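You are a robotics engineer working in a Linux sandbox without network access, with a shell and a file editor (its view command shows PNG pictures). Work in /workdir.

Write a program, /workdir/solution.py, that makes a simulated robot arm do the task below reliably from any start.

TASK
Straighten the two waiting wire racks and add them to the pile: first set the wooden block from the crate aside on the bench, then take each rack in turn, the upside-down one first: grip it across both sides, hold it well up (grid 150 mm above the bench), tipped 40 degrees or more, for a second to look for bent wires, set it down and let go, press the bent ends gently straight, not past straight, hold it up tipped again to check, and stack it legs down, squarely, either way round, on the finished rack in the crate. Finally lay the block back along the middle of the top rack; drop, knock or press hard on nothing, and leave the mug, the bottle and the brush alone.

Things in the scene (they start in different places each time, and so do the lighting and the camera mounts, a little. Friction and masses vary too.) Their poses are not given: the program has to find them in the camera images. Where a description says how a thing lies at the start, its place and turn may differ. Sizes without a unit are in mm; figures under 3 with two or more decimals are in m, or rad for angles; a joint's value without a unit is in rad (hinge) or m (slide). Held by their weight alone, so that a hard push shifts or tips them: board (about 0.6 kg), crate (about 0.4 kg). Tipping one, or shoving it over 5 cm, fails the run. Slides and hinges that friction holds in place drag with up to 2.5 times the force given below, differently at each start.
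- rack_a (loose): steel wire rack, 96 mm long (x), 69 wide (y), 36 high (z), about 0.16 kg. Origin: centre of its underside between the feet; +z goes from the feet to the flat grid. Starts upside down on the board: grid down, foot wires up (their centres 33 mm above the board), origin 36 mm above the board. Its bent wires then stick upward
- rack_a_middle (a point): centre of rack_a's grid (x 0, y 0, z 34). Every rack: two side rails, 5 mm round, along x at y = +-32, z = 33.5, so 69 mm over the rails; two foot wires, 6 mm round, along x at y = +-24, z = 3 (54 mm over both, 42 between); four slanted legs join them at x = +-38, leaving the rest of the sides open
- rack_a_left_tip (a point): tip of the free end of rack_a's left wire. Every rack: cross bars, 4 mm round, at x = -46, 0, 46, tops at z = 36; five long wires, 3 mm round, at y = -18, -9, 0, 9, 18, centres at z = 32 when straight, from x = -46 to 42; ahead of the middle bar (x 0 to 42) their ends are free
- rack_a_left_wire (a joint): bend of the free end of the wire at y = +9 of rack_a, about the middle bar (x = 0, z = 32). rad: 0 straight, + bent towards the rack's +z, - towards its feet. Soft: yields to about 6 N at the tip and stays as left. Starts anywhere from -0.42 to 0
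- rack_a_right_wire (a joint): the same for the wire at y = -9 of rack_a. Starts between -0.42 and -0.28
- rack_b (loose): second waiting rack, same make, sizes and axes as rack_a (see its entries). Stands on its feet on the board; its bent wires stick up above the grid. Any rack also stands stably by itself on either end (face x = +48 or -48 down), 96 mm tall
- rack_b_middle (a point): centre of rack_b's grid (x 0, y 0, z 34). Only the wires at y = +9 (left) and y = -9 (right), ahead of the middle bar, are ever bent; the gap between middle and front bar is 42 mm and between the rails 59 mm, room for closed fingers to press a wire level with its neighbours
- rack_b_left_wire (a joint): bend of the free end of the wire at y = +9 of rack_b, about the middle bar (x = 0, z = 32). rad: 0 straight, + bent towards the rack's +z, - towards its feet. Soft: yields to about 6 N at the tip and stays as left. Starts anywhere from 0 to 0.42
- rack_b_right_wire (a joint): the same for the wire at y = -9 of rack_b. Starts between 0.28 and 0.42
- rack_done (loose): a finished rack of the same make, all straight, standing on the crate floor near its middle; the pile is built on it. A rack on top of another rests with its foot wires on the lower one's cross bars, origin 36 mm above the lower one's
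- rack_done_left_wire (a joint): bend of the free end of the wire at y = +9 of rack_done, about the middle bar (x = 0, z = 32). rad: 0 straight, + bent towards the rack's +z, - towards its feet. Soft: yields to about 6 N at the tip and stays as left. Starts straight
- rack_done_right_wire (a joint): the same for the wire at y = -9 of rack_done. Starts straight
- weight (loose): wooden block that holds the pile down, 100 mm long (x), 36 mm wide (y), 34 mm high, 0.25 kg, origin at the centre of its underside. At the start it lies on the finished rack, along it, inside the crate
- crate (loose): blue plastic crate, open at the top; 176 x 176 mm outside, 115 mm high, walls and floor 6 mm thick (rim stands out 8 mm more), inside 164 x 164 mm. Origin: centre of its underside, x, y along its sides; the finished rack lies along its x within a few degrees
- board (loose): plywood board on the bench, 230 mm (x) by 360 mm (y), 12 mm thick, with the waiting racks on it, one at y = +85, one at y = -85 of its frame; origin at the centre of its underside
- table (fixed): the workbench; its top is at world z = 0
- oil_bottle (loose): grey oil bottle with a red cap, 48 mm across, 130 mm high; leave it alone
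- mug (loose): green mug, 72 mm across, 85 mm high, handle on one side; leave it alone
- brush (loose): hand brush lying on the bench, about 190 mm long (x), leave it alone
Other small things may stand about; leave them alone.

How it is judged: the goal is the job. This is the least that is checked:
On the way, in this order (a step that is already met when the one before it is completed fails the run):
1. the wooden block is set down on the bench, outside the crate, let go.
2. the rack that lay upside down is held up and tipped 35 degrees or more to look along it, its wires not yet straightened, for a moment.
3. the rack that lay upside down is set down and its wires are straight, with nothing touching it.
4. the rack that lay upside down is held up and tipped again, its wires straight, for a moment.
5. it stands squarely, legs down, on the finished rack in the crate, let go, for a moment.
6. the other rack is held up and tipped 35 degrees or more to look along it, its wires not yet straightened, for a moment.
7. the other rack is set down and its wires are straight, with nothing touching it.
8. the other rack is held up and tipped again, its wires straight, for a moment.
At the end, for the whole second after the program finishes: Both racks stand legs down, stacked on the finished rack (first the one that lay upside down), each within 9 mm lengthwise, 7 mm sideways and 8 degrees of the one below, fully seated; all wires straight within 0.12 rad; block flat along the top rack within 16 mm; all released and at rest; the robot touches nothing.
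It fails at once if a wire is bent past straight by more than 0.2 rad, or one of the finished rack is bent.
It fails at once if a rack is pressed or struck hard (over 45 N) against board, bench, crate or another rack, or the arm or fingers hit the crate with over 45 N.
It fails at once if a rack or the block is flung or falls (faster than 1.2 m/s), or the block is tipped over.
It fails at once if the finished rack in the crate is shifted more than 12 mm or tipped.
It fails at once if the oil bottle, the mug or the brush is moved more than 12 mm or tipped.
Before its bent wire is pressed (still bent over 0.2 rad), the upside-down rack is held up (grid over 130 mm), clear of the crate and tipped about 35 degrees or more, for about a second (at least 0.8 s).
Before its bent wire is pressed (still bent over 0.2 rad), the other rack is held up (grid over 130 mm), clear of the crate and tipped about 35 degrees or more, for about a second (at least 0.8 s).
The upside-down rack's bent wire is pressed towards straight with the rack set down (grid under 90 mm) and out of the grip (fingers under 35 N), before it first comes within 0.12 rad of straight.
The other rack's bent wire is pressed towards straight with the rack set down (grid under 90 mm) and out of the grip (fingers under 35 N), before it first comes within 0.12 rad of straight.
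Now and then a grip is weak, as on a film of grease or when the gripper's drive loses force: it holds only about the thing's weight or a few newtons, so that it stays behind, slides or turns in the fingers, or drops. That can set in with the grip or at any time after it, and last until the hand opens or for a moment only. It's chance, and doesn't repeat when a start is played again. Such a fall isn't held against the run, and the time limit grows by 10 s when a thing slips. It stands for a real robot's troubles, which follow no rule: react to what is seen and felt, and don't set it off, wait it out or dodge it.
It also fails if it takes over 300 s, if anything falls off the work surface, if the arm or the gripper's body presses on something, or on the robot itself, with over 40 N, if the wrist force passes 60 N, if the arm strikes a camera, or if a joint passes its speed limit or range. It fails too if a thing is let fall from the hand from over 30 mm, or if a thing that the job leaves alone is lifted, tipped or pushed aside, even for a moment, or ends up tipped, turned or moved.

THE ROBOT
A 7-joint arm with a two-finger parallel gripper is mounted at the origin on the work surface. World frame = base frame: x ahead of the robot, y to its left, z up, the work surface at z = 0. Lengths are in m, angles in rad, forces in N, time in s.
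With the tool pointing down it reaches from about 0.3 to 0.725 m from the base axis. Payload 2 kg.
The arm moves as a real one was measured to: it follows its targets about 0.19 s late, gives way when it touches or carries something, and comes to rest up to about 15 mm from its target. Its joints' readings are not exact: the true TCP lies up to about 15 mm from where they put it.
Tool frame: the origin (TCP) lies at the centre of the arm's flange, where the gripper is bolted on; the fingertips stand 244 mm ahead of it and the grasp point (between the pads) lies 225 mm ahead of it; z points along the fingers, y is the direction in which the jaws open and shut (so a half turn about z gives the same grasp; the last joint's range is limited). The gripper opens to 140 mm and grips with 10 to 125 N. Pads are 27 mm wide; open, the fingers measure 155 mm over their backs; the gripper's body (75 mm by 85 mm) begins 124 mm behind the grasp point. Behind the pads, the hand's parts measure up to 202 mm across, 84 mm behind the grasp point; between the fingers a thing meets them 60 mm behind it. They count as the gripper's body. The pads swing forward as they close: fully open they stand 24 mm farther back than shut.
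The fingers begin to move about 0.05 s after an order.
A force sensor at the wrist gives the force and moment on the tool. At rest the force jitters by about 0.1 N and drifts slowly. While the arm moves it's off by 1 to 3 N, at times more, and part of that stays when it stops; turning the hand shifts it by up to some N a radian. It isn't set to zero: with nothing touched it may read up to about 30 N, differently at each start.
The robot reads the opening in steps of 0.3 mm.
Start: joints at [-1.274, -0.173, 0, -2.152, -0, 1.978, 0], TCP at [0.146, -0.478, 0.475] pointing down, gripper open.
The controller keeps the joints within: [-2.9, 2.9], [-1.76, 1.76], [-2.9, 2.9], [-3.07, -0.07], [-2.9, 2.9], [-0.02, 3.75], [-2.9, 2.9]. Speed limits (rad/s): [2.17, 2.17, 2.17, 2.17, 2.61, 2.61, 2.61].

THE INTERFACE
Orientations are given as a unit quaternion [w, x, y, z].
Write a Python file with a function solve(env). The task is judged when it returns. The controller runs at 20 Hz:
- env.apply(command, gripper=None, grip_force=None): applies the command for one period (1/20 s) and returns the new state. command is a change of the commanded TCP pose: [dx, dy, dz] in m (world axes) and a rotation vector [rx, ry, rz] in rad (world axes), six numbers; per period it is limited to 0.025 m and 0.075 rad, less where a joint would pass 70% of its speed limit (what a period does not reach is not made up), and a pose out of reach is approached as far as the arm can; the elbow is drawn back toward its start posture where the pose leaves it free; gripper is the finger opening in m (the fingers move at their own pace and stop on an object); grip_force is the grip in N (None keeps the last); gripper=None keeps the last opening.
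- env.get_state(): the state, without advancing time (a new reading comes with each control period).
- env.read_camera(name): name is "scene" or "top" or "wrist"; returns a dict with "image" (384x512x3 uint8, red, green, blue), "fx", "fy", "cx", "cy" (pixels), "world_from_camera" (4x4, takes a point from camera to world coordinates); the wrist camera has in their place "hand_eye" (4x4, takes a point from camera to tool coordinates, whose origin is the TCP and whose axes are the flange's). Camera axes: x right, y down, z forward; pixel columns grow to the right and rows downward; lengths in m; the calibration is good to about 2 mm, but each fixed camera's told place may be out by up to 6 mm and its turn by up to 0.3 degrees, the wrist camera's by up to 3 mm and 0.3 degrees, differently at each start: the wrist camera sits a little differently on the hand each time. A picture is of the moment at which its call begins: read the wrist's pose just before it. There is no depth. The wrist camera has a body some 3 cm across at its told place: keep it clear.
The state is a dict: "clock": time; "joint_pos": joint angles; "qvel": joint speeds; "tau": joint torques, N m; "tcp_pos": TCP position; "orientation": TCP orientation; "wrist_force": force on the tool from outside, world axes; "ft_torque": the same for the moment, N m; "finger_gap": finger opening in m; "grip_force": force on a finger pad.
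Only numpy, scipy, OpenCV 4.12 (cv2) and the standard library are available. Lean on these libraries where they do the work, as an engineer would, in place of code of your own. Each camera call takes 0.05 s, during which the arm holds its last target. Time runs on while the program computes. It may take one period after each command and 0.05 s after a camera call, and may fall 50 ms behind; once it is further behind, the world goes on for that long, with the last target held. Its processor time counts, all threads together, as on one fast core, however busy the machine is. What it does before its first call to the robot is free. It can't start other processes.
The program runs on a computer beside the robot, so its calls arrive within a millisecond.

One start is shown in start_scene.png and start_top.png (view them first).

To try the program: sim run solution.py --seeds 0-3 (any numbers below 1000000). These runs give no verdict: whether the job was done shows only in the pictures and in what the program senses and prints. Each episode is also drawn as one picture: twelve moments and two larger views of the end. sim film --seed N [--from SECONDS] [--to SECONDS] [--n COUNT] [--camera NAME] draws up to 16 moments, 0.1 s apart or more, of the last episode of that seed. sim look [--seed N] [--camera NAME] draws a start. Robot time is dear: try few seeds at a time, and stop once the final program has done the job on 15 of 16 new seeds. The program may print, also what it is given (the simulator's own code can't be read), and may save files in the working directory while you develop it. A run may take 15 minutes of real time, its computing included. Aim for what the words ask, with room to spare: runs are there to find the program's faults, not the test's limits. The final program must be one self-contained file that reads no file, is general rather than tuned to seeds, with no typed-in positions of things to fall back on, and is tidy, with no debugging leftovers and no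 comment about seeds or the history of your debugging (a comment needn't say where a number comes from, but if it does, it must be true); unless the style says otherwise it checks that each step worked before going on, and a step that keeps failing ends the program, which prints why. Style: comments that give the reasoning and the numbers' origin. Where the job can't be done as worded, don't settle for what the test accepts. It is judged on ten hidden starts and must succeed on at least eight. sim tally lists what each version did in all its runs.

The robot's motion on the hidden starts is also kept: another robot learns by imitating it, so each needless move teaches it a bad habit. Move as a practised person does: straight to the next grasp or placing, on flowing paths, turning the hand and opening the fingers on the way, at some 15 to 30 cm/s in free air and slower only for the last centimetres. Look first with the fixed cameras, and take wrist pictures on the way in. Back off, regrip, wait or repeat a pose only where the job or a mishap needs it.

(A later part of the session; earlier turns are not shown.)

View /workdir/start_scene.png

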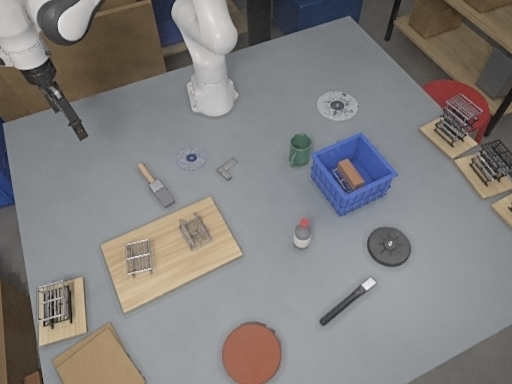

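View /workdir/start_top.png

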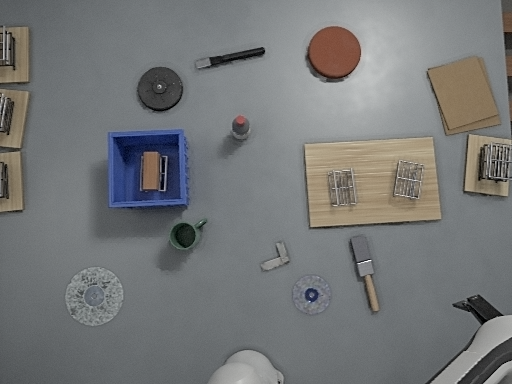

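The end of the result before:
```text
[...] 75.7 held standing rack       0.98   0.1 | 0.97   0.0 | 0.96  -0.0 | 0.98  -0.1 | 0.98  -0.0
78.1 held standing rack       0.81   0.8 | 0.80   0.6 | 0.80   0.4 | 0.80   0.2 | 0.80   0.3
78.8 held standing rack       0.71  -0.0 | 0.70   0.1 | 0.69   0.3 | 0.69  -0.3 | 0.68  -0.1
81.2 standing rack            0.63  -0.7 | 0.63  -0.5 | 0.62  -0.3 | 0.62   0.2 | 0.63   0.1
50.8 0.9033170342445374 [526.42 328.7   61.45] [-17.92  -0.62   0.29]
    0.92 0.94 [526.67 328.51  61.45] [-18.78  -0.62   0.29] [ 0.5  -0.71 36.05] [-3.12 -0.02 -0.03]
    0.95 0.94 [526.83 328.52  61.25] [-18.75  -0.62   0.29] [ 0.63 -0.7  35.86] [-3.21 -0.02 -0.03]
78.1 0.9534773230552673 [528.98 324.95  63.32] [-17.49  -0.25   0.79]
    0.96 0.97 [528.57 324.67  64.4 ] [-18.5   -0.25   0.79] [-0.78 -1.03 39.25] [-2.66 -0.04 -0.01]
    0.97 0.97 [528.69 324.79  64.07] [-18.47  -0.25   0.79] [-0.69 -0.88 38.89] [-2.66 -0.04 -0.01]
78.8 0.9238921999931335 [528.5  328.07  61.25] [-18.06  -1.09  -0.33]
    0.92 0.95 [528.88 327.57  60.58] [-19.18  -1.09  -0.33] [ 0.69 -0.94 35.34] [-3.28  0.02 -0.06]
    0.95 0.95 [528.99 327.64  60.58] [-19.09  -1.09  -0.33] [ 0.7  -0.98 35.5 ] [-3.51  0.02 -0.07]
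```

```bash
cd /workdir; python3 - <<'E'
s=open('dev/vis.py').read()
s=s.replace("def steel(self, EXP=0.25, KER=35):","def steel(self):").replace("** EXP ","** 0.25").replace("(KER, KER)","(35, 35)")
s=s.replace("from collections import deque\n","from collections import deque\n")
a=s.index('# The ways a rack');b=s.index('# ----------------------------------------------------------------------- vision')
s=s[:a]+'''# The ways a rack can rest: (pitch, roll, height of its centre). On its side it leans on a
# rail and a foot wire, whose outsides lie on a line 14 degrees off its z axis.
FEET, BACK, END, SIDE = "feet", "back", "end", "side"
RESTS = {FEET: (0, 0, 0.018), BACK: (0, np.pi, 0.018),
         END: (np.pi / 2, 0, 0.048), SIDE: (0, 76 * DEG, 0.030)}


def resting(rest, place, floor, yaw):
    pitch, roll, height = RESTS[rest]
    return frame([place[0], place[1], floor + height], yaw, pitch, roll)


def rest_of(pose):
    x, y, z = pose[2, :3]
    return [END, SIDE, FEET if z > 0 else BACK][np.argmax(np.abs([x, y, z]))]


def levelling(pose):
    """The smallest rotation that makes a thing lie level, the way it nearly does."""
    up = pose[2, :3]
    if rest_of(pose) == SIDE:
        axis = np.array([0, np.sign(up[1]) * np.sin(76 * DEG), np.cos(76 * DEG)])
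    else:
        axis = np.sign(up) * (np.abs(up) == np.abs(up).max())
    return Rotation.align_vectors([UP], [pose[:3, :3] @ axis])[0]


def turned(pose, rotation, about=None):
    about = pose[:3, 3] if about is None else about
    result = frame(about + rotation.apply(pose[:3, 3] - about))
    result[:3, :3] = rotation.as_matrix() @ pose[:3, :3]
    return result


def difference(a, b):
    """Shift and rotation vector, in world axes, that take pose b to pose a."""
    return np.r_[a[:3, 3] - b[:3, 3], Rotation.from_matrix(a[:3, :3] @ b[:3, :3].T).as_rotvec()]


def displaced(pose, change):
    result = turned(pose, Rotation.from_rotvec(change[3:]))
    result[:3, 3] += change[:3]
    return result


def distance(a, b):
    """Level distance between two places."""
    return np.linalg.norm(a[..., :2] - b[..., :2], axis=-1)


'''+s[b:]
s=s.replace('''        def moved(x):
            pose = guess.copy()
            pose[:3, :3] = Rotation.from_rotvec(x[3:]).as_matrix() @ guess[:3, :3]
            pose[:3, 3] += x[:3]
            return pose

''','').replace("moved(x)","displaced(guess, x)")
s=s.replace('''def rack_wires(bends=(0.0, 0.0), lift=0.0):''','''def rack_wires(bends=(0.0, 0.0), pose=np.eye(4)):''')
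s=s.replace('''    return np.array(rows, float) + lift * np.array([0, 0, 1, 0, 0, 1, 0])
''','''    rows = np.array(rows, float)
    rows[:, :6] = apply(pose, rows[:, :6].reshape(-1, 3) * MM).reshape(-1, 6) / MM
    return rows
''')
s=s.replace('''    def __init__(self, shot, pose, pace=lambda: None):''','''    def __init__(self, shot, pose, pace=lambda: None, flange=None):''').replace("        self.pace = pace\n","        self.pace = pace\n        self.flange = flange\n")
s=s.replace('''        self.known = np.zeros_like(self.grey)       # wires of racks that are not being fitted
''','''        self.known = np.zeros_like(self.grey)       # wires that show but are not being fitted
''')
s=s.replace('''    def steel(self):''','''    @cached_property
    def steel(self):''').replace('''    def wood(self):''','''    @cached_property
    def wood(self):''').replace('''    def blue(self):''','''    @cached_property
    def blue(self):''').replace("from itertools","from functools import cached_property\nfrom itertools")
s=s.replace('''    @cached_property
    def steel''','''    def expect(self, shape=None, pose=None):
        """Have later comparisons allow for one other shape's wires, or for none."""
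        self.known = np.zeros_like(self.grey)
        if shape is not None:
            self.known = self.render(shape, pose, self.whole, 0.01)

    @cached_property
    def steel''')
open('dev/vis.py','w').write(s)
E
cat > dev/arm.py <<'E'


# ----------------------------------------------------------------------- motion

class Mishap(Exception):
    """A step did not work; the job looks again and goes on from what it finds."""


class GiveUp(Exception):
    """The job cannot go on."""


GRASP = 0.225       # flange to grasp point
PERIOD = 0.05
TRAVEL, LIFT, APPROACH, CREEP = 0.25, 0.19, 0.13, 0.03      # m/s
TURN = 1.1          # rad/s, inside the controller's 1.5

# Link table (a, d, alpha) of the Franka Panda, which reproduces the reported TCP.
LINKS = [(0, 0.333, 0), (0, 0, -90), (0, 0.316, 90), (0.0825, 0, 90),
         (-0.0825, 0.384, -90), (0, 0, 90), (0.088, 0, 90)]


def jacobian(joints, point):
    """Velocity of a point fixed to the hand, and the hand's turning rate, per joint speed."""
    pose, columns = np.eye(4), []
    for (a, d, alpha), angle in zip(LINKS, joints):
        ca, sa, c, s = np.cos(alpha * DEG), np.sin(alpha * DEG), np.cos(angle), np.sin(angle)
        pose = pose @ [[c, -s, 0, a], [s * ca, c * ca, -sa, -sa * d],
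                       [s * sa, c * sa, ca, ca * d], [0, 0, 0, 1]]
        columns.append((pose[:3, 2], point - pose[:3, 3]))
    axes, levers = np.transpose(columns, (1, 0, 2))
    return np.hstack([np.cross(axes, levers), axes]).T


def hand_frame(hand):
    """Tool axes at the grasp point, for hand = (x, y, z, heading, tilt).

    Heading is where the tool's x axis points; a positive tilt swings the fingers that way.
    """
    return frame(hand[:3], hand[3], -hand[4], np.pi)


def flange_frame(hand):
    return hand_frame(hand) @ frame([0, 0, -GRASP])


def raised(hand, height):
    return hand + np.array([0, 0, height, 0, 0])


def at_height(hand, z):
    return raised(hand, z - hand[2])


class Arm:
    """Moves the grasp point in smooth strokes that add up, so one flows into the next.

    The arm hangs on its target by springs and dampers, and its joints stick, which leaves it
    some 6 mm off the path; feedback strong enough to cure that makes it ring. So the target
    is led by as much as damping, inertia and friction will take, and a gentle loop does the
    rest. Springs, dampers, friction and delay were fitted to a recording of the arm's moves.
    """

    SPRINGS = np.diag([355] * 3 + [12] * 3), np.diag([25, 33, 48, 27, 26, 23, 8])   # tool, joints
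    DAMPERS = np.diag([33] * 3 + [1.7] * 3), np.diag([5, 7.7, 6.3, 5.9, 3.2, 2, 1.1])
    INERTIA = np.diag([5] * 3 + [0] * 3), np.diag([0.3, 0.6, 0.3, 0.3, 0.03, 0.03, 0.02])  # rough
    FRICTION = np.array([0.64, 1.07, 0.5, 0.82, 0.66, 0.68, 0.28])
    DELAY = 0.075
    JOINT_STEP = 0.072      # rad a period, just under the controller's 70 % of 2.17 rad/s
    BUMP = 18.0             # N; well above the sensor's error in motion, well below harm

    def __init__(self, env):
        self.env = env
        self.read()
        self.command = self.flange.copy()
        self.goal = np.array([*self.point, bearing(self.flange[:3, 0]), 0.0])
        self.strokes, self.time, self.end, self.rate = [], 0.0, 0.0, 1.0
        self.last_clock = self.clock - PERIOD
        self.forces = deque([self.force], maxlen=5)
        self.force_zero = self.force.copy()
        self.error, self.trim, self.sliding = np.zeros(6), np.zeros(6), np.zeros(7)
        self.servo = np.ones(6)     # which of the six errors are being corrected
        self.opening, self.squeeze = self.gap, 40.0
        self.held_width, self.load = None, 0.0

    def read(self, state=None):
        self.state = state = state or self.env.get_state()
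        self.flange = frame(state["tcp_pos"])
        self.flange[:3, :3] = Rotation.from_quat(state["orientation"], scalar_first=True).as_matrix()
        self.point = apply(self.flange, [0, 0, GRASP])
        self.force = np.array(state["wrist_force"])
        self.gap, self.clock = state["finger_gap"], state["clock"]
        self.busy_since = time.process_time()

    # ------------------------------------------------------------------ strokes

    def planned(self, ahead=0.0):
        """Where the strokes put the hand."""
        hand = self.goal.copy()
        for start, cruise, rise, change in self.strokes:
            # Speed rises as a half cosine at the start, and falls likewise after `cruise`.
            t = self.time + ahead - start - np.array([0, cruise])
            u = np.clip(t, 0, rise)
            covered = u / 2 - rise / (2 * np.pi) * np.sin(np.pi * u / rise) + np.maximum(t - rise, 0)
            hand -= change * (1 - (covered[0] - covered[1]) / cruise)
        return hand

    def move(self, goal, speed=TRAVEL, rise=0.5):
        """Begin a stroke to `goal`, on top of those under way."""
        change = goal - self.goal
        cruise = max(np.linalg.norm(change[:3]) / speed, np.linalg.norm(change[3:]) / TURN)
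        if cruise < rise:
            cruise = rise = max(np.sqrt(cruise * rise), 0.2)
        self.strokes.append((self.time, cruise, rise, change))
        self.goal, self.end = np.array(goal), max(self.end, self.time + cruise + rise)

    def brake(self, seconds=0.3):
        """Replace the strokes by the second half of one that is now at their speed."""
        change = (self.planned(0.01) - self.planned(-0.01)) / 0.02 * seconds
        self.goal = self.planned() + change / 2
        self.strokes = [(self.time - seconds, seconds, seconds, change)]
        self.end = self.time + seconds

    # ------------------------------------------------------------------ control

    def step(self):
        # A camera call costs a period; making it up keeps the speed even.
        self.time += self.rate * np.clip(self.clock - self.last_clock, PERIOD, 2 * PERIOD)
        self.last_clock = self.clock
        self.strokes = [s for s in self.strokes if sum(s[:3]) + 0.3 > self.time]
        before, wanted, after = (hand_frame(self.planned(k * 0.075)) for k in (-1, 0, 1))
        velocity = difference(after, before) / 0.15
        acceleration = (difference(after, wanted) - difference(wanted, before)) / 0.075 ** 2

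        joints = self.state["joint_pos"]
        at_flange, at_grasp = jacobian(joints, self.flange[:3, 3]), jacobian(joints, self.point)
        to_joints = np.linalg.pinv(at_grasp, 0.02)
        # The path is slowed where a joint would near its limit.
        haste = np.abs(to_joints @ velocity).max() * PERIOD / (0.9 * self.JOINT_STEP)
        self.rate += 0.5 * (1 / np.clip(haste, 1, 2.5) - self.rate)
        # The controller swings the elbow back by drawing the third joint to zero.
        elbow = -0.9 * joints[2] * (np.eye(7) - to_joints @ at_grasp)[:, 2]
        speeds = self.rate * to_joints @ velocity + elbow
        error = self.servo * self.error
        self.sliding += 0.4 * (np.tanh((speeds + 5 * to_joints @ error) / 0.02) - self.sliding)
        spring, damper, inertia = (at_flange.T @ tool @ at_flange + joint
                                   for tool, joint in (self.SPRINGS, self.DAMPERS, self.INERTIA))
        give = at_grasp @ np.linalg.inv(spring)
        torque = (damper @ speeds + self.rate ** 2 * inertia @ to_joints @ acceleration
                  + 0.95 * self.FRICTION * self.sliding + self.load * at_grasp[2])
        self.trim += 1.2 * error * PERIOD
        lead = give @ torque + self.trim + 0.4 * error
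        if not self.servo[2]:
            # Pushing down on the springs would also push sideways; cancel that.
            sag = give @ at_grasp[2]
            lead += min(self.error[2], 0) * (sag / sag[2] - np.eye(6)[2])

        change = difference(displaced(wanted, lead) @ frame([0, 0, -GRASP]), self.command)
        change /= max(1, np.linalg.norm(change[:3]) / 0.025, np.linalg.norm(change[3:]) / 0.075,
                      np.abs(np.linalg.pinv(at_flange, 0.02) @ change).max() / self.JOINT_STEP)
        self.command = displaced(self.command, change)
        self.read(self.env.apply(change, self.opening, self.squeeze))
        self.error = difference(hand_frame(self.planned(-self.DELAY * self.rate)),
                                self.flange @ frame([0, 0, GRASP]))
        self.forces.append(self.force)
        LOG.steps[-1] += (self.error,)  #DBG
        self.watch()

    def watch(self):
        if self.held_width and abs(self.gap - self.held_width) > 0.006:
            self.held_width = None
            raise Mishap("it slipped in the fingers")
        if self.servo[2]:
            if np.linalg.norm(self.force - self.force_zero) > self.BUMP:
                self.servo[:] = 0
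                raise Mishap("the hand met something")
            self.force_zero += 0.05 * (self.force - self.force_zero)

    def pace(self):
        """Called during long computations, to keep the arm moving meanwhile."""
        if time.process_time() - self.busy_since > 0.7 * PERIOD:
            self.step()

    def run(self, until=lambda: False, lead=-DELAY):
        """Go on until the condition holds or the strokes are within `lead` s of their end."""
        while not until() and self.end - self.time > lead:
            self.step()

    def wait(self, seconds, until=lambda: False):
        for _ in range(round(seconds / PERIOD)):
            if until():
                break
            self.step()

    # ------------------------------------------------------------------- skills

    def set_off(self, goal, top, clear):
        """Arch up to height `top`, making for `goal` once above `clear`."""
        if self.goal[2] < top:
            self.move(at_height(self.goal, top), LIFT)
        self.run(lambda: self.planned()[2] >= min(clear, top - 0.005))
        self.move(at_height(goal, top))

    def run_near(self, place, reach):
        self.run(lambda: distance(self.planned(), place) < reach)

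    def grip(self, width, weight):
        """Close on a thing, slowly for the last millimetres, and check its width."""
        self.servo[:] = 0
        self.opening, self.squeeze = width + 0.008, 40.0
        for _ in range(20):
            self.step()
            if self.gap < self.opening + 0.010:
                self.opening -= 0.005
            if self.state["grip_force"] > 10 or self.opening < width - 0.012:
                break
        self.opening = max(width - 0.025, 0)
        self.wait(0.15)
        self.servo[:] = 1
        if abs(self.gap - width) > 0.006:
            found = self.gap
            self.release(width + 0.03)
            raise Mishap(f"the fingers closed to {found / MM:.0f} mm, not {width / MM:.0f}")
        self.held_width, self.load = self.gap, weight

    def release(self, opening):
        self.held_width, self.load, self.opening = None, 0.0, opening
        self.wait(0.75, lambda: self.gap > opening - 0.012)
        self.servo[:] = 1

    def creep_down(self, goal, margin, overrun):
        """Come to `margin` above `goal`, then creep on; yields the upward force each period."""
        self.move(raised(goal, margin), APPROACH)
        self.run(lead=0.15)
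        self.wait(1.5, lambda: np.linalg.norm(self.error[:2]) < 0.002)
        zero = np.mean(self.forces, axis=0)[2]
        self.servo[2] = 0
        self.move(raised(goal, -overrun), CREEP, rise=0.2)
        while self.time < self.end:
            self.step()
            yield self.force[2] - zero

    def touch_down(self, goal, margin):
        """Lower what is held until it stands; gives how far above `goal` that was."""
        heights = deque([np.inf], maxlen=3)
        for force in self.creep_down(goal, margin, 0.030):
            heights.append(self.point[2])
            # Force alone is too noisy in motion: the hand must also have stopped sinking.
            if force > 12 or (force > 3.5 and heights[0] - heights[-1] < 0.001):
                self.brake(0.05)
                self.servo[:] = 0
                self.move(at_height(self.goal, self.point[2]))
                self.wait(0.1)
                return self.point[2] - goal[2]
        self.servo[2] = 1
        raise Mishap("nothing was felt underneath")

    def press(self, goal, margin, lift):
        """Press a wire down until the fingertips rest on its neighbour, at `goal`.

        The wire gives at a steady force, and the neighbour makes the force climb beyond it.
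        20 N is more than the stiffest wire takes (2.5 x 6 N at the tip, pressed 4 mm short
        of it). Gives how far the wire gave, and how far above `goal` the fingers stopped.
        """
        heights = deque([np.inf], maxlen=4)
        met, limit, giving = np.inf, 20.0, []
        for force in self.creep_down(goal, margin, 0.055):
            z = self.point[2]
            heights.append(z)
            sinking = heights[0] - z > 0.0012
            if force < 3.5 or met == np.inf:
                met = z
            elif sinking and met - z > 0.004:
                giving.append(force)
                limit = min(np.median(giving[-5:]) + 6, 24)
            if (force > limit and not sinking) or force > 27 or z < goal[2] - 0.004:
                break
        self.brake(0.05)
        print('   press: stop %.1f gave %.1f limit %.1f force %.1f lat'%((z-goal[2])/MM,(met-z)/MM,limit,force),self.error[:2]/MM,'%.1f'%self.clock)  #DBG
        self.move(raised(goal, lift), APPROACH)
        self.run(lambda: self.planned(-self.DELAY)[2] > z)
        self.servo[2] = 1
        return met - z, z - goal[2]
E
cat > dev/job.py <<'E'


# ----------------------------------------------------------------------- things

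BOARD_TOP, CRATE_FLOOR, RIM = 0.012, 0.006, 0.115
BENDS = np.arange(-0.45, 0.46, 0.05)


class Block:
    name, shape, weight, half_height = "block", BLOCK, 2.5, 0.017

    def __init__(self, pose):
        self.pose = pose
        self.in_hand = None     # its pose in the tool frame while it is held
        self.parked = self.stacked = False

    @staticmethod
    def evidence(view):
        return view.wood


class Rack:
    shape, weight, half_height = RACK, 1.6, 0.018

    def __init__(self, pose):
        self.pose = pose
        self.in_hand = None
        self.press_rest = self.rest     # its bent wires stick up the way it first lies
        self.name = "upside-down rack" if self.rest == BACK else "standing rack"
        self.seen = self.inspected = self.pressed = self.checked = self.stacked = False
        self.untouched = True           # no wire has been pressed yet
        self.free_end = None            # 0 or 1 for the pose's +x or -x, once it has been felt
        self.forget_wires()

    @staticmethod
    def evidence(view):
        return view.steel

    @property
    def rest(self):
        return rest_of(self.pose)

    def forget_wires(self):
        self.misfit = np.zeros((2, 2, len(BENDS)))      # by end, wire and bend

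    def see_wires(self, view):
        """Add a picture's evidence on which end is the free one and how its wires stand."""
        window = view.window(RACK, self.pose, 14)
        valid = view.crop(view.valid, window) > 0
        seen = view.crop(view.steel, window)[valid]
        for end in (0, 1) if self.free_end is None else (self.free_end,):
            pose = self.pose @ frame(yaw=end * np.pi)
            for wire in (0, 1):
                others = Shape([*rack_wires(()), free_end(1 - wire, 0)])
                others = view.render(others, pose, window, 0.01)
                for k, bend in enumerate(BENDS):
                    bent = view.render(Shape([free_end(wire, bend)]), pose, window, 0.01)
                    cover = blur(np.maximum(others, bent), view.SOFTNESS)[valid]
                    self.misfit[end, wire, k] += np.log(1 - max(correlation(cover, seen), 0) ** 2)

    def wires(self):
        """The free end, and how far its wires at y = +9 and -9 are bent away from straight."""
        bends = BENDS * (1 if self.press_rest == FEET else -1)
        gain = self.misfit[:, :, [len(BENDS) // 2]] - self.misfit
        gain[:, :, bends < -0.11] = -np.inf
        if self.untouched:
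            gain[:, 1, bends < 0.24] = -np.inf      # this wire always starts well bent
        end = np.argmax(gain.max(2).sum(1)) if self.free_end is None else self.free_end
        print('   wires',end,bends[gain[end].argmax(1)],gain.max(2).ravel())  #DBG
        return end, bends[gain[end].argmax(1)]


# ---------------------------------------------------------- the top camera's survey

def find_patch(top, evidence, shape, height, yaws):
    """Pose of the shape that makes the largest patch of a colour within the arm's reach."""
    mask = cv2.morphologyEx((evidence > 0.5).astype(np.uint8), cv2.MORPH_OPEN, disc(5))
    outlines = cv2.findContours(mask, cv2.RETR_EXTERNAL, cv2.CHAIN_APPROX_SIMPLE)[0]
    for outline in sorted(outlines, key=cv2.contourArea, reverse=True):
        place = top.on_level(np.array(cv2.minAreaRect(outline)[0]), height)
        if np.hypot(*place[:2]) < 0.78:
            filled = cv2.drawContours(np.zeros_like(evidence), [outline], 0, 1.0, cv2.FILLED)
            filled = blur(filled, top.SOFTNESS)
            guess = top.search(filled, shape, [frame((*place[:2], 0), y) for y in yaws], 0.03)[0][1]
            return top.refine(filled, shape, guess, (0.01, 0.01, 0, 0, 0, 0.2))[1]
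    raise GiveUp("the top camera does not show the crate and the board")


def find_block(top, crate):
    guesses = [frame((*crate[:2, 3], CRATE_FLOOR + 0.036 + Block.half_height), yaw)
               for yaw in np.arange(-90, 90, 6) * DEG]
    score, pose = top.search(top.wood, BLOCK, guesses, 0.04)[0]
    if score < 0.5:
        raise GiveUp("the top camera does not show the block in the crate")
    return Block(pose)


def find_racks(top, board):
    """The two waiting racks, the upside-down one first."""
    fits = []
    for side in (1, -1):
        place = apply(board, (0, side * 0.085, 0))
        guesses = [resting(FEET, place, BOARD_TOP, yaw) for yaw in np.arange(-90, 90, 8) * DEG]
        pose = top.search(top.steel, RACK, guesses, 0.04)[0][1]
        fits.append([top.refine(top.steel, RACK, pose @ frame(roll=roll), (0.005, 0.005, 0, 0, 0, 0.1))
                     for roll in (0, np.pi)])
    # Exactly one lies upside down: take the pairing that explains the picture better.
    fits.sort(key=lambda fit: fit[0][0] - fit[1][0])
    return [Rack(fits[0][1][1]), Rack(fits[1][0][1])]


def find_bottle(top):
    """Places of small red patches at the height of the bottle's cap."""
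    red = top.rgb[..., 0] - top.rgb[..., 1:].max(2) > 45
    _, _, stats, centres = cv2.connectedComponentsWithStats(red.astype(np.uint8))
    return [top.on_level(centre, 0.125)
            for centre, area in zip(centres, stats[:, cv2.CC_STAT_AREA]) if 15 < area < 200]


def find_parking(top, crate, board):
    """A bare spot for the block, on the way from the crate to the board if there is one."""
    light = np.log(blur(top.grey, 0.8) + 10)
    edges = cv2.morphologyEx(light, cv2.MORPH_GRADIENT, np.ones((3, 3))) > 0.2
    hue = top.rgb / (top.grey[..., None] + 10)
    tinted = np.linalg.norm(blur(hue - np.median(hue[::4, ::4], axis=(0, 1)), 1), axis=2) > 0.17
    room = cv2.distanceTransform((~(edges | tinted)).astype(np.uint8), cv2.DIST_L2, 5)
    spots = np.array([(r * np.cos(a), r * np.sin(a), 0) for r in np.arange(0.38, 0.67, 0.01)
                      for a in np.arange(-1.0, 1.2, 0.02)])
    pixels, depth = top.project(spots)
    room = cv2.remap(room, pixels[:, None].astype(np.float32), None, cv2.INTER_NEAREST)[:, 0]
    room = room * depth[:, 0] / top.focal[0]
    detour = distance(spots, crate[:3, 3]) + distance(spots, board[:3, 3])
    # 110 mm holds the block, the knuckles and the errors of the camera and the arm.
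    best = np.argmin(detour + 10 * np.maximum(0.11 - room, 0))
    if room[best] < 0.07:
        raise GiveUp("there is no room on the bench for the block")
    return spots[best]


# -------------------------------------------------------------------------- job

CRUISE = 0.19       # grasp height at which fingers and block pass over the 130 mm bottle
FLY = 0.21          # the same with a rack; it also keeps a tipped grid above 150 mm
TIP = 50 * DEG      # 10 degrees more than asked
LEAN = 22 * DEG     # the hand leans so when stacking, which shows the camera the pile
# Headings, from the line out of the base, at which the hand tilts across that line and so
# stays within reach. At the first, a hand tilted far back lies away from bottle and crate.
SIDEWAYS, OTHER_SIDEWAYS = -97 * DEG, 90 * DEG
# Grips: (point in the thing's frame, width). The block's keeps the fingertips 10 mm above its base.
RAIL_GRIP, FOOT_GRIP = ((0, 0, 0.0155), 0.069), ((0, 0, -0.015), 0.054)
END_GRIP, BLOCK_GRIP = ((0, 0, 0.012), 0.096), ((0, 0, 0.011), 0.036)
# How far a guess may be out, for View.refine.
RESTING = (0.01, 0.01, 0.01, 0.03, 0.03, 0.1)
LEVEL = (0.01, 0.01, 0.01, 0, 0, 0.1)
LOOSE = (0.01, 0.01, 0.02, 0.15, 0.15, 0.15)


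def inside(pose, place, half_x, half_y):
    return bool(np.all(np.abs(apply(inverse(pose), place[:3])[:2]) < (half_x, half_y)))


def heading_along(axis, near):
    """The heading along an axis, either way, that is nearest to `near`."""
    return near + wrap(bearing(axis) - near, np.pi)


def placing(thing, centre, heading, tilt):
    """The hand that holds the thing level at `centre`, at about this heading and tilt."""
    pose = flange_frame([0, 0, 0, 0, tilt]) @ thing.in_hand
    hand = np.array([0, 0, 0, heading, tilt - levelling(pose).as_rotvec()[1]])
    level_axis = min(pose[:3, :3].T, key=lambda axis: abs(axis[2]))
    hand[3] -= wrap(bearing(level_axis), np.pi / 2)
    hand[:3] = centre - (flange_frame(hand) @ thing.in_hand)[:3, 3]
    return hand


class Job:
    def __init__(self, env):
        self.env = env
        self.arm = Arm(env)
        self.mount_error = np.eye(4)
        self.board_top = BOARD_TOP      # as the joint readings have it, once seen from the wrist
        self.layers = [np.eye(4)]       # the pile's racks, in the frame of its top one

    # ------------------------------------------------------------------ looking

    def survey(self):
        """Look with the fixed camera; the hand leaves for the block as soon as that is found."""
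        arm = self.arm
        wrist, gap = self.env.read_camera("wrist"), arm.gap
        shot = self.env.read_camera("top")
        arm.read()
        top = View(shot, np.array(shot["world_from_camera"]), arm.pace)
        self.crate = find_patch(top, top.blue, CRATE, RIM / 2, np.arange(-45, 45, 10) * DEG)
        self.block = find_block(top, self.crate)
        place, axis = self.block.pose[:3, 3], self.block.pose[:3, 0]
        self.pile = resting(FEET, place, CRATE_FLOOR, bearing(axis))
        arm.move(np.array([*place[:2], CRUISE, heading_along(axis, bearing(place)), 0.0]))
        self.calibrate_wrist(wrist, gap)
        self.board = find_patch(top, top.wood, BOARD, BOARD_TOP, np.arange(-90, 90, 12) * DEG)
        self.racks = find_racks(top, self.board)
        self.bottles = find_bottle(top)
        self.parking = find_parking(top, self.crate, self.board)
        print('survey',self.crate[:2,3],[r.pose[:2,3] for r in self.racks],self.bottles,self.parking,self.mount_error[:3,3]/MM)  #DBG

    def calibrate_wrist(self, shot, gap):
        """Find how the camera sits from where it sees the dark, open fingertips."""
        view = View(shot, np.array(shot["hand_eye"]), self.arm.pace)
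        tips = view.render(Shape(solids=pads(gap, 12)), np.eye(4), view.whole) > 0.3
        view.valid *= cv2.dilate(tips.astype(np.uint8), disc(25))
        bench = blur(cv2.morphologyEx(blur(view.grey, 2), cv2.MORPH_CLOSE, np.ones((71, 71))), 3)
        dark = blur(1 - ramp(blur(view.grey, 0.7) / bench, 0.68, 0.88), 1.1)
        score, seen = view.refine(dark, Shape(solids=[p - (0, 0, GRASP) for p in pads(gap, 60)]),
                                  frame((0, 0, GRASP)), (0.004, 0.004, 0.004, 0, 0, 0))
        if score > 0.85:
            self.mount_error = frame((0, 0, GRASP) - seen[:3, 3])

    def look(self):
        arm = self.arm
        arm.read()
        flange, gap = arm.flange, arm.gap
        shot = self.env.read_camera("wrist")
        arm.read()
        view = View(shot, flange @ self.mount_error @ np.array(shot["hand_eye"]), arm.pace, flange)
        view.hide(hand_shape(gap), flange)
        return view

    def pile_shape(self):
        return Shape(np.vstack([rack_wires(pose=layer) for layer in self.layers]))

    def fit(self, view, evidence, shape, guess, reach, spread=RESTING):
        """Find a resting thing near a guess; gives (score, pose)."""
        guesses = [turned(guess, Rotation.from_euler("z", a, degrees=True)) for a in (0, -4, 4, -8, 8)]
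        guess = view.search(evidence, shape, guesses, reach)[0][1]
        score, pose = view.refine(evidence, shape, guess, spread)
        # A slight lean is the error of the joint readings: take it out about the fingers.
        lean = levelling(pose)
        print('   fit %.2f lean %.1f'%(score,lean.magnitude()/DEG),end=' ')  #DBG
        LOG.notes.append((len(LOG.pics)-1,'block' if shape is BLOCK else 'fit',view.pose,pose,score))  #DBG
        if lean.magnitude() < 4.5 * DEG:
            pose = turned(pose, lean, apply(view.flange, (0, 0, GRASP)))
        return score, pose

    def locate(self, view, thing, reach=0.025):
        if thing is not self.block and self.in_crate(thing.pose[:3, 3]):
            view.expect(self.pile_shape(), self.pile)
        spread = LEVEL if thing is self.block else RESTING
        score, pose = self.fit(view, thing.evidence(view), thing.shape, thing.pose, reach, spread)
        print(thing.name,'%.1f'%self.arm.clock,(pose[:3,3]-thing.pose[:3,3])/MM,pose[:3,3]/MM)  #DBG
        if score < 0.55:
            raise Mishap("it is not where it should be")
        thing.pose = pose
        if thing is not self.block and thing.rest in (FEET, BACK) and self.on_board(thing):
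            self.board_top = pose[2, 3] - thing.half_height

    def locate_pile(self, view, cover, reach):
        """Find the pile, around the thing that lies or is held above it."""
        view.hide(cover.shape, cover.pose, 5)
        score, pose = self.fit(view, view.steel, self.pile_shape(), self.pile, reach)
        print('pile','%.1f'%self.arm.clock,(pose[:3,3]-self.pile[:3,3])/MM,pose[:3,3]/MM,round(bearing(pose[:,0])/DEG,1))  #DBG
        if score > 0.7:
            self.pile = pose
        return score > 0.7

    def glance(self, rack):
        """A first, slanting look at a rack, which shows best how it lies and what is bent."""
        view = self.look()
        yield
        fits = [self.fit(view, view.steel, RACK, rack.pose @ frame(roll=roll), 0.025)
                for roll in (0, np.pi)]
        print('glance')  #DBG

    def see_held(self, thing):
        """Measure how the thing sits in the fingers; gives the view and whether it has slipped."""
        view = self.look()
        world, view.pose = view.pose, inverse(view.flange) @ view.pose
        evidence, before = thing.evidence(view), thing.in_hand
        spread = (0.005, 0.003, 0.005, 0.06, 0.1, 0.03)

        def slipped(pose):
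            change = difference(pose, before)
            return np.linalg.norm(change[:3]) > 0.009 or np.linalg.norm(change[3:]) > 12 * DEG

        score, pose = view.refine(evidence, thing.shape, before, spread)
        if score < 0.62 or slipped(pose):
            # It can only have turned about the line between the pads, and slid.
            guesses = [turned(before, Rotation.from_euler("y", a, degrees=True), GRASP * UP)
                       for a in range(-96, 97, 8)]
            found = view.search(evidence, thing.shape, guesses, 0.02)[:4]
            score, pose = max([(score + 0.03, pose)]
                              + [view.refine(evidence, thing.shape, g, LOOSE) for _, g in found],
                              key=lambda fit: fit[0])
        view.pose = world
        c=difference(pose,before);print('   held %.2f'%score,'%.1f'%self.arm.clock,pose[:3,3]/MM,'moved %.1f turned'%(np.linalg.norm(c[:3])/MM),c[3:]/DEG,'gap %.1f f %.0f'%(self.arm.gap/MM,self.arm.state['grip_force']))  #DBG
        LOG.notes.append((len(LOG.pics)-1,'held '+thing.name,view.pose,view.flange@pose,score))  #DBG
        if score > 0.55:
            thing.in_hand = pose
        thing.pose = view.flange @ thing.in_hand
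        return view, slipped(thing.in_hand)

    def in_crate(self, place):
        return inside(self.crate, place, 0.1, 0.1)

    def on_board(self, rack):
        return (inside(self.board, rack.pose[:3, 3], 0.085, 0.15)
                and levelling(rack.pose).magnitude() < 2 * DEG)

    # ----------------------------------------------------------------- handling

    def clear_height(self):
        """The grasp height above which the hand may move off sideways."""
        if self.in_crate(self.arm.point):
            return RIM + 0.04
        return max(self.arm.point[2] + 0.04, 0.09)

    def approach(self, thing, hover, opening):
        """Take the open hand to `hover`, and find the thing just before it gets there."""
        arm = self.arm
        if self.in_crate(hover):
            hover = at_height(hover, max(hover[2], RIM + 0.04))
        if distance(arm.planned(), hover) > 0.1:
            arm.set_off(hover, max(CRUISE, hover[2]), min(self.clear_height(), RIM + 0.04))
            arm.opening = opening
            arm.run_near(hover, 0.11)
            arm.move(hover, LIFT)
            if thing is not self.block and not thing.seen:
                self.first_look(thing)
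        else:
            arm.opening = opening
            arm.move(hover, APPROACH)
        arm.run(lead=0.25)
        arm.wait(0.5, lambda: abs(arm.gap - opening) < 0.002)
        view = self.look()
        self.locate(view, thing)
        return view

    def first_look(self, rack):
        """The slanting view on the way in shows best how a rack lies and what is bent."""
        view = self.look()
        (score, pose), (other, _) = (self.fit(view, view.steel, RACK, rack.pose @ frame(roll=roll), 0.025)
                                     for roll in (0, np.pi))
        print('glance')  #DBG
        if other > max(score + 0.05, 0.75) and not any(r.seen for r in self.racks):
            self.racks = [Rack(r.pose @ frame(roll=np.pi)) for r in reversed(self.racks)]
            raise Reconsider
        rack.seen = True
        if score > 0.75:
            rack.pose = pose
            rack.see_wires(view)

    def pick(self, thing, grip, heading, tilt, hover=0.06):
        arm, before = self.arm, thing.pose
        point, width = grip

        def grasp():
            return np.array([*apply(thing.pose, point), heading + difference(thing.pose, before)[5], tilt])

        view = self.approach(thing, raised(grasp(), hover), max(width + 0.032, min(arm.opening, 0.11)
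                                                                * (hover < 0.04)))
        arm.move(grasp(), APPROACH)
        if thing is self.block:
            if not thing.parked and self.in_crate(arm.goal):
                self.locate_pile(view, thing, 0.02)
        elif not thing.checked:
            thing.see_wires(view)
        arm.run(lead=0.05)
        arm.wait(1.5, lambda: np.linalg.norm(arm.goal[:3] - arm.point) < 0.003)
        print('   grasp err',arm.error[:3]/MM,arm.error[3:]/DEG,'%.1f'%arm.clock)  #DBG
        arm.grip(width, thing.weight)
        thing.in_hand = inverse(arm.flange) @ thing.pose
        thing.in_hand[1, 3] = 0     # the pads centre it

    def pick_from_above(self, thing):
        """Grip a thing with the hand upright, whichever way it rests."""
        pose, rest = thing.pose, rest_of(thing.pose)
        if thing is self.block:
            grip = BLOCK_GRIP
        elif rest == END:
            grip = (0.025 * np.sign(pose[2, 0]), 0, 0.012), RAIL_GRIP[1]
        else:
            grip = {FEET: RAIL_GRIP, BACK: FOOT_GRIP, SIDE: END_GRIP}[rest]
        across = pose[:3, 0] if grip is END_GRIP else pose[:3, 1]
        self.pick(thing, grip, heading_along(np.cross(across, UP), bearing(pose[:, 3])), 0.0)

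    def set_down(self, thing, goal, margin=0.008):
        arm = self.arm
        above = arm.touch_down(goal, margin)
        print('   touch %.1f'%(above/MM),arm.error[:2]/MM,arm.error[3:]/DEG,'%.1f'%arm.clock)  #DBG
        pose = arm.flange @ thing.in_hand
        thing.pose, thing.in_hand = turned(pose, levelling(pose)), None
        arm.release(min(arm.gap + 0.03, 0.14))

    def work_spot(self, rack):
        """Where on the board, clear of the other rack and the bottle, the hand tilts best."""
        spots = apply(self.board, [(x, y, 0) for x in np.linspace(-0.04, 0.04, 9)
                                   for y in np.linspace(-0.1, 0.1, 21)])
        cost = (3 * np.maximum(np.abs(np.linalg.norm(spots, axis=1) - 0.58) - 0.02, 0)
                + distance(spots, rack.pose[:3, 3]))
        for other in self.racks:
            if other is not rack and not other.stacked:
                cost += 20 * np.maximum(0.15 - distance(spots, other.pose[:3, 3]), 0)
        for bottle in self.bottles:
            cost += 10 * np.maximum(0.18 - distance(spots, bottle), 0)
        return spots[np.argmin(cost)]

    def hold_tipped(self, rack, spot, heading, tilt):
        """Lift the rack over `spot`, tip it, and look at its wires for a second."""
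        arm = self.arm
        arm.set_off(np.array([*spot[:2], FLY, heading, arm.goal[4]]), FLY, self.clear_height())
        # Tilting along the radius would take the wrist out of reach, so most of the turn is first.
        arm.run(lambda: abs(arm.planned()[3] - heading) < 60 * DEG and distance(arm.planned(), spot) < 0.1)
        arm.move(np.array([*spot[:2], FLY, heading, tilt]))
        arm.run(lead=0.1)
        start = arm.clock
        for until in (0.75, 1.05):
            view, slipped = self.see_held(rack)
            grid = apply(rack.pose, (0, 0, 0.016))
            if slipped or abs(rack.pose[2, 2]) > np.cos(40 * DEG) or grid[2] < 0.15:
                raise Mishap("it moved in the fingers")
            rack.see_wires(view)
            arm.wait(start + until - arm.clock)
        print('   hold: tip %.0f grid z %.0f'%(np.degrees(np.arccos(abs(rack.pose[2,2]))),grid[2]/MM))  #DBG

    def check_wires(self, rack, spot, heading, tilt):
        self.hold_tipped(rack, spot, heading, tilt)
        # 0.12 rad is allowed, and the readings come in steps of 0.05.
        rack.checked = rack.pressed = rack.wires()[1].max() < 0.125
        if not rack.pressed:
            self.note(rack, "a wire is still bent")

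    def put_on_board(self, rack, spot, heading, tilt, margin=0.008):
        arm = self.arm

        def goal():
            rest = rest_of(flange_frame([0, 0, 0, 0, tilt]) @ rack.in_hand)
            return placing(rack, resting(rest, spot, self.board_top, 0)[:3, 3], heading, tilt)

        top = FLY if distance(arm.point, spot) > 0.1 else max(arm.goal[2], 0.12)
        arm.set_off(goal(), top, min(self.clear_height(), RIM + 0.06) if top > arm.goal[2] else 0)
        arm.run(lead=0.9)
        arm.move(raised(goal(), 0.035), LIFT)
        arm.run(lead=0.45)
        slipped = self.see_held(rack)[1]
        self.set_down(rack, goal(), 0.02 if slipped else margin)

    def put_on_pile(self, thing, tilt):
        arm = self.arm

        def goal():
            centre = self.pile[:3, 3] + (Rack.half_height + thing.half_height) * UP
            return placing(thing, centre, heading_along(self.pile[:, 0], bearing(centre)), tilt)

        def look(reach):
            view, _ = self.see_held(thing)
            if rest_of(flange_frame(goal()) @ thing.in_hand) != FEET or abs(goal()[4] - tilt) > 20 * DEG:
                raise Mishap("it turned in the fingers")
            return self.locate_pile(view, thing, reach)

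        if not self.in_crate(arm.point):
            top = CRUISE if thing is self.block else FLY
            arm.set_off(goal(), top, min(self.clear_height(), top - 0.03))
            arm.run_near(goal(), 0.07)
            look(0.025)
        arm.move(raised(goal(), 0.045), LIFT)
        arm.run(lead=0.3)
        if not look(0.012):
            arm.run()
            if not look(0.025):
                raise Mishap("the pile is not to be seen")
        self.set_down(thing, goal())

    # -------------------------------------------------------------------- steps

    def park_block(self):
        arm, block = self.arm, self.block
        if block.in_hand is None:
            self.pick_from_above(block)
        heading = arm.goal[3]

        def goal():
            return placing(block, self.parking + block.half_height * UP, heading, 0.0)

        arm.set_off(goal(), CRUISE, self.clear_height())
        arm.run_near(goal(), 0.06)
        arm.move(raised(goal(), 0.04), LIFT)
        arm.run(lead=0.45)
        self.see_held(block)
        self.set_down(block, goal(), 0.015)     # the arm's height error here is not yet known
        block.parked = True

    def inspect(self, rack):
        """The first look for bent wires. The rack goes back lying sideways, ready for tilting."""
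        self.pick_from_above(rack)
        spot = self.work_spot(rack)
        heading = bearing(spot) + (SIDEWAYS if rack.rest == BACK else OTHER_SIDEWAYS)
        self.hold_tipped(rack, spot, heading, -TIP)
        rack.inspected = True
        self.put_on_board(rack, spot, heading, 0.0)

    def straighten(self, rack):
        arm = self.arm
        # Heights of the shut fingertips above the rack's centre: level with the wires, and
        # clear of the foot wires or of a fully bent wire.
        level, clear = (-0.0125, 0.026) if rack.rest == BACK else (0.0155, 0.040)
        reach = fingertip(0) - GRASP
        heading = heading_along(rack.pose[:, 0], arm.goal[3])
        if abs(wrap(heading - bearing(rack.pose[:, 3]))) > 125 * DEG:
            heading = heading_along(rack.pose[:, 0], bearing(rack.pose[:, 3]))
        hover = np.array([*rack.pose[:2, 3], rack.pose[2, 3] + clear + reach, heading, 0.0])
        if arm.goal[2] < hover[2] and np.abs(hover - arm.goal)[3:].max() < 0.2:
            arm.move(at_height(arm.goal, hover[2]), APPROACH)
            view = self.look()
            self.locate(view, rack, 0.012)
        else:
            view = self.approach(rack, raised(hover, 0.01), 0.1)
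        rack.see_wires(view)
        end, bends = rack.wires()
        heading = heading_along(rack.pose[:, 0], heading)

        def press(end, wire):
            # Shut, the fingertips are 27 x 15 mm. At x = 25 they fit between the cross bars and
            # press near the tip; at y = 5 they cover the wire and the straight one in the middle.
            place = apply(rack.pose @ frame(yaw=end * np.pi), (0.025, (1 - 2 * wire) * 0.005, 0))
            goal = np.array([*place[:2], rack.pose[2, 3] + level + reach, heading, 0.0])
            arm.run(lambda: arm.point[2] > goal[2] + 0.012 or arm.gap > 0.01)
            arm.move(at_height(goal, arm.goal[2]), APPROACH)
            if arm.gap > 0.01:
                arm.run(lambda: arm.point[2] > hover[2] - 0.006)
                arm.opening, arm.squeeze = 0.0, 25.0
                arm.wait(1, lambda: arm.gap < 0.02)
            arm.run(lead=0.2)
            gave, above = arm.press(goal, 0.020, 0.022)
            if abs(above) > 0.004:
                raise Mishap(f"the fingers stopped {above / MM:.0f} mm from the level of the wires")
            return gave

        try:
            if rack.untouched:
                # The wire at y = -9 starts at least 10 mm up: if nothing gives, it is the wrong end.
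                if press(end, 1) < 0.005:
                    end, bends = 1 - end, np.ones(2)
                    arm.move(at_height(arm.goal, hover[2]), APPROACH)
                    arm.run(lead=0.1)
                    press(end, 1)
                rack.untouched, rack.free_end = False, end
            elif bends[1] > 0.025:
                press(end, 1)
            if bends[0] > -1:
                press(end, 0)
        finally:
            rack.forget_wires()
        rack.pressed = True
        arm.move(at_height(arm.goal, hover[2] if rack.rest == BACK else arm.goal[2]), APPROACH)
        arm.run(lambda: arm.point[2] > arm.goal[2] - 0.008)

    def turn_plan(self, rack):
        """Grip, heading and tilts for the next quarter turn of a rack.

        The hand comes in tilted back, from the side that is to end on top, and swings forward.
        """
        pose, sideways = rack.pose, bearing(rack.pose[:, 3]) + SIDEWAYS
        if rack.rest in (FEET, BACK):
            grip = RAIL_GRIP if rack.rest == FEET else FOOT_GRIP
            return grip, heading_along(pose[:, 0], sideways), -TIP, np.pi / 2 - TIP
        to_back = rack.rest == END and not rack.pressed and rack.press_rest == BACK
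        grip = END_GRIP if rack.rest == SIDE else FOOT_GRIP if to_back else RAIL_GRIP
        heading = sideways + wrap(bearing(-pose[:, 2] if to_back else pose[:, 2]) - sideways)
        return grip, heading, LEAN - np.pi / 2 + (14 * DEG if rack.rest == SIDE else 0), LEAN

    def ready_to_turn(self, rack):
        place = rack.pose[:3, 3]
        return (abs(self.turn_plan(rack)[1] - bearing(place) - SIDEWAYS) < 18 * DEG
                and distance(place, self.work_spot(rack)) < 0.04)

    def bring_to_work_spot(self, rack):
        """After a fall: move the rack back to the board, turned so that it can be worked on."""
        self.pick_from_above(rack)
        spot = self.work_spot(rack)
        heading = self.arm.goal[3] + bearing(spot) + SIDEWAYS - self.turn_plan(rack)[1]
        self.put_on_board(rack, spot, bearing(spot) + wrap(heading - bearing(spot)), 0.0, 0.015)

    def pick_for_turn(self, rack):
        grip, heading, tilt, final_tilt = self.turn_plan(rack)
        arm = self.arm
        if rack.rest == END and arm.goal[2] < rack.pose[2, 3] + 0.03:
            arm.opening = 0.11      # it swings over the standing rack with the fingers either side
            arm.move(raised(arm.goal, 0.03), APPROACH)
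        self.pick(rack, grip, heading, tilt, 0.03 if rack.rest == END else 0.045)
        return arm.goal[3], final_tilt

    def quarter_turn(self, rack):
        on_back, spot = rack.rest == BACK, rack.pose[:3, 3]
        heading, tilt = self.pick_for_turn(rack)
        if on_back and rack.pressed and not rack.checked:
            self.check_wires(rack, spot, heading, 0.0)      # half way round it is tipped by TIP
            if not rack.pressed:
                tilt = -TIP
        self.put_on_board(rack, spot, heading, tilt)

    def stack(self, rack):
        arm, place = self.arm, rack.pose[:3, 3]
        if rack.rest == END:
            self.pick_for_turn(rack)
        else:
            near = bearing(place) + np.clip(arm.goal[3] - bearing(place), -45 * DEG, 45 * DEG)
            self.pick(rack, RAIL_GRIP, heading_along(rack.pose[:, 0], near) if not self.in_crate(place)
                      else heading_along(rack.pose[:, 0], bearing(place)), LEAN, 0.045)
        if not rack.checked:
            spot = self.work_spot(rack)
            side = SIDEWAYS if arm.goal[3] < bearing(place) else OTHER_SIDEWAYS
            self.check_wires(rack, spot, bearing(spot) + side, LEAN - TIP)
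            if not rack.pressed:
                return self.put_on_board(rack, spot, arm.goal[3], LEAN)
        self.put_on_pile(rack, LEAN)
        self.check_stacked(rack)

    def check_stacked(self, rack):
        """Look, on the way up, at how the rack stands on the one below."""
        arm = self.arm
        arm.move(at_height(arm.goal, CRUISE), LIFT)
        view, below = self.look(), self.pile_shape()
        for _ in range(2):
            view.expect(below, self.pile)
            score, rack.pose = view.refine(view.steel, RACK, rack.pose, LEVEL, (View.SOFTNESS,))
            view.expect(RACK, rack.pose)
            self.pile = view.refine(view.steel, below, self.pile, LEVEL, (View.SOFTNESS,))[1]
        offset = inverse(self.pile) @ rack.pose
        askew = wrap(bearing(offset[:, 0]), np.pi)
        print('   STACKED %.2f'%score,offset[:3,3]/MM,'%.1f deg'%(askew/DEG),'%.1f'%arm.clock)  #DBG
        LOG.notes.append((len(LOG.pics)-1,'stacked',view.pose,rack.pose,score))  #DBG
        # Three quarters of what is allowed.
        if (score < 0.7 or abs(askew) > 6 * DEG
                or np.any(np.abs(offset[:3, 3] - 0.036 * UP) > (0.007, 0.005, 0.005))):
            raise Mishap("it does not stand squarely on the pile")
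        self.layers = [np.eye(4)] + [inverse(offset) @ layer for layer in self.layers]
        self.pile, rack.stacked = rack.pose, True

    def replace_block(self):
        arm, block = self.arm, self.block
        if block.in_hand is None:
            self.pick_from_above(block)
        self.put_on_pile(block, 0.0)
        arm.move(raised(arm.goal, 0.07), LIFT)
        arm.run(lead=0.3)
        view = self.look()
        self.locate(view, block, 0.015)
        self.locate_pile(view, block, 0.008)
        offset = inverse(self.pile) @ block.pose
        print('   BLOCK',offset[:3,3]/MM,'%.1f deg'%(wrap(bearing(offset[:, 0]), np.pi)/DEG))  #DBG
        if np.hypot(*offset[:2, 3]) > 0.011 or abs(wrap(bearing(offset[:, 0]), np.pi)) > 10 * DEG:
            raise Mishap("it does not lie along the middle of the pile")
        arm.run()
        block.stacked = True

    def next_step(self, rack):
        """Whatever a rack needs next, from how it rests and what has been done to it."""
        if rack.pressed and rack.rest == FEET:
            self.stack(rack)
        elif not rack.inspected and rack.rest == rack.press_rest:
            self.inspect(rack)
        elif not self.on_board(rack):
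            self.bring_to_work_spot(rack)
        elif not rack.pressed and rack.rest == rack.press_rest:
            self.straighten(rack)
        elif not self.ready_to_turn(rack):
            self.bring_to_work_spot(rack)
        elif rack.pressed and rack.rest == END:
            self.stack(rack)
        else:
            self.quarter_turn(rack)

    # ------------------------------------------------------------------ mishaps

    def note(self, thing, reason):
        print(f"{self.arm.clock:.1f} s, {thing.name}: {reason}")
        self.mishaps[thing.name] += 1
        if self.mishaps[thing.name] > 6:
            raise GiveUp(f"the {thing.name} keeps going wrong; last, {reason}")

    def recover(self, thing):
        """Put down what is still in the hand, or else find the thing again."""
        arm = self.arm
        arm.brake()
        if not arm.servo[2]:
            arm.move(at_height(arm.goal, arm.point[2] + 0.02), APPROACH)
            arm.run()
            arm.force_zero, arm.servo[:] = arm.force.copy(), 1
        if thing.in_hand is not None:
            arm.held_width = None
            arm.wait(0.25)
            if arm.gap > arm.opening + 0.004:
                arm.held_width = arm.gap
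                self.see_held(thing)
                if thing is not self.block:
                    # A fresh grip is the cure for a weak one.
                    spot = self.work_spot(thing)
                    side = SIDEWAYS if arm.goal[3] < bearing(arm.point) else OTHER_SIDEWAYS
                    self.put_on_board(thing, spot, bearing(spot) + side, 0.0, 0.02)
                elif thing.parked:
                    self.park_block()
                return
            thing.pose[:3, 3], thing.in_hand, arm.load = arm.point, None, 0.0
        self.find_again(thing)

    def find_again(self, thing):
        """Look down where the thing was lost, then around there."""
        arm, lost = self.arm, thing.pose[:3, 3].copy()
        heading = bearing(lost) + np.clip(arm.goal[3] - bearing(lost), -100 * DEG, 100 * DEG)
        for shift in ((0, 0), (0.1, 0), (-0.1, 0)):
            place = apply(frame(lost, heading), (*shift, 0))
            arm.set_off(np.array([*place[:2], 0, heading, 0]), 0.17, min(self.clear_height(), 0.15))
            arm.opening = 0.12
            arm.run()
            score, pose = self.find_anywhere(self.look(), thing, place)
            print('   FOUND %.2f'%score,rest_of(pose),pose[:3,3]/MM,'lean %.1f'%(levelling(pose).magnitude()/DEG))  #DBG
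            if score > 0.6:
                thing.pose = pose
                if thing is not self.block:
                    thing.seen, thing.free_end = True, None
                    thing.forget_wires()
                return
        raise GiveUp(f"the {thing.name} is nowhere to be seen")

    def find_anywhere(self, view, thing, near):
        """Try every way of resting, at the places near `near` that look most like the thing."""
        evidence, fits = thing.evidence(view), []
        if thing is not self.block:
            for other in self.racks:
                if other is not thing and not other.stacked:
                    view.hide(RACK, other.pose, 15)
            view.hide(BLOCK, self.block.pose, 15)
            if self.in_crate(near):
                self.pile = self.pile.copy()
                view.expect(self.pile_shape(), self.pile)
        likely = blur(np.maximum(evidence - cv2.dilate(view.known, disc(3)), 0) * view.valid, 22)
        for _ in range(2):
            pixel = cv2.minMaxLoc(likely)[3]
            cv2.circle(likely, pixel, 60, 0, cv2.FILLED)
            place = view.on_level(np.array(pixel), 0.04)
            floors = [self.board_top - (0 if inside(self.board, place, 0.115, 0.18) else BOARD_TOP)]
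            if self.in_crate(place):
                top = self.pile[2, 3] + Rack.half_height
                floors = [top, top - 0.036 * len(self.layers)]
            for floor, rest in product(floors, (FEET,) if thing is self.block else RESTS):
                yaws = np.arange(0, 180 if rest in (FEET, BACK) else 360, 8) * DEG
                at = view.on_level(np.array(pixel), floor + RESTS[rest][2])
                guess = view.search(evidence, thing.shape,
                                    [resting(rest, at, floor, yaw) for yaw in yaws], 0.035)[0][1]
                fits.append(self.fit(view, evidence, thing.shape, guess, 0.01,
                                     LEVEL if thing is self.block else LOOSE))
            if max(score for score, _ in fits) > 0.8:
                break
        return max(fits, key=lambda fit: fit[0])

    # --------------------------------------------------------------------- whole

    def run(self):
        self.survey()
        self.mishaps, lost = Counter(), None
        while not self.block.stacked:
            waiting = [rack for rack in self.racks if not rack.stacked]
            thing = waiting[0] if waiting and self.block.parked else self.block
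            try:
                if lost:
                    self.recover(lost)
                elif thing is not self.block:
                    self.next_step(thing)
                elif waiting:
                    self.park_block()
                else:
                    self.replace_block()
                lost = None
            except Reconsider:
                pass
            except Mishap as mishap:
                lost = thing
                self.note(thing, mishap)


def solve(env):
    try:
        Job(env).run()
        print("Done.")
    except GiveUp as reason:
        print("Stopped:", reason)
E
python3 - <<'E'
s=open('/workdir/dev/job.py').read()
a=s.index('    def glance(self');b=s.index('    def see_held')
s=s[:a]+s[b:]
open('/workdir/dev/job.py','w').write(s)
s=open('/workdir/dev/arm.py').read()
s=s.replace('''class GiveUp(Exception):''','''class Reconsider(Exception):
    """A closer look has changed what is to be done next."""


class GiveUp(Exception):''')
open('/workdir/dev/arm.py','w').write(s)
s=open('/workdir/dev/vis.py').read()
s=s.replace("import deque","import Counter, deque")
open('/workdir/dev/vis.py','w').write(s)
E
sh dev/mk.sh; cat > dev/tune3.py <<'E'
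from mock import *
import sys; sys.path.insert(0,'/workdir')
import solution as full
from solution import *
np.set_printoptions(precision=2,suppress=True,linewidth=170)
env=Mock();a=Arm(env);t=time.time()
for g in ([.53,.33,.19,-.3,0],[.53,.33,.07,-.3,0],[.5,-.2,.21,1.2,-.5],[.5,.3,.21,-.3,.38]):
    a.move(np.array(g,float));E=[]
    a.run(lambda:E.append(np.linalg.norm(a.error[:3])));print((a.goal[:3]-a.point)*1e3,max(E)*1e3,env.t)
print((time.time()-t)/env.t*.05)
# placing check
class T: pass
th=T();th.in_hand=inverse(flange_frame([0,0,0,0,.3]))@frame([0,0,-.01],.05,.1)
h=placing(th,np.array([.5,0,.1]),.2,.38);p=flange_frame(h)@th.in_hand;print(h,p[:3,3],Rotation.from_matrix(p[:3,:3]).as_euler('ZYX'))
print(levelling(resting(SIDE,(0,0),0,1)).magnitude(),apply(resting(SIDE,(0,0),0,0),RACK.ends)[:,2].min())
E
python3 dev/tune3.py
```

```text
[-0.17  2.19  2.42] 6.224205440422288 4.199999999999993
[-0.52  0.21  0.02] 3.27154923534017 5.299999999999989
[ 0.26 -2.8   0.5 ] 5.275545665686149 8.09999999999998
[0.03 0.1  1.49] 6.492726106617077 10.800000000000018
0.007391628291871801
[ 0.5  -0.    0.11  0.15  0.4 ] [0.5 0.  0.1] [ 0.2  0.  -0. ]
5.918944721777373e-17 0.0027003261409629595
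```

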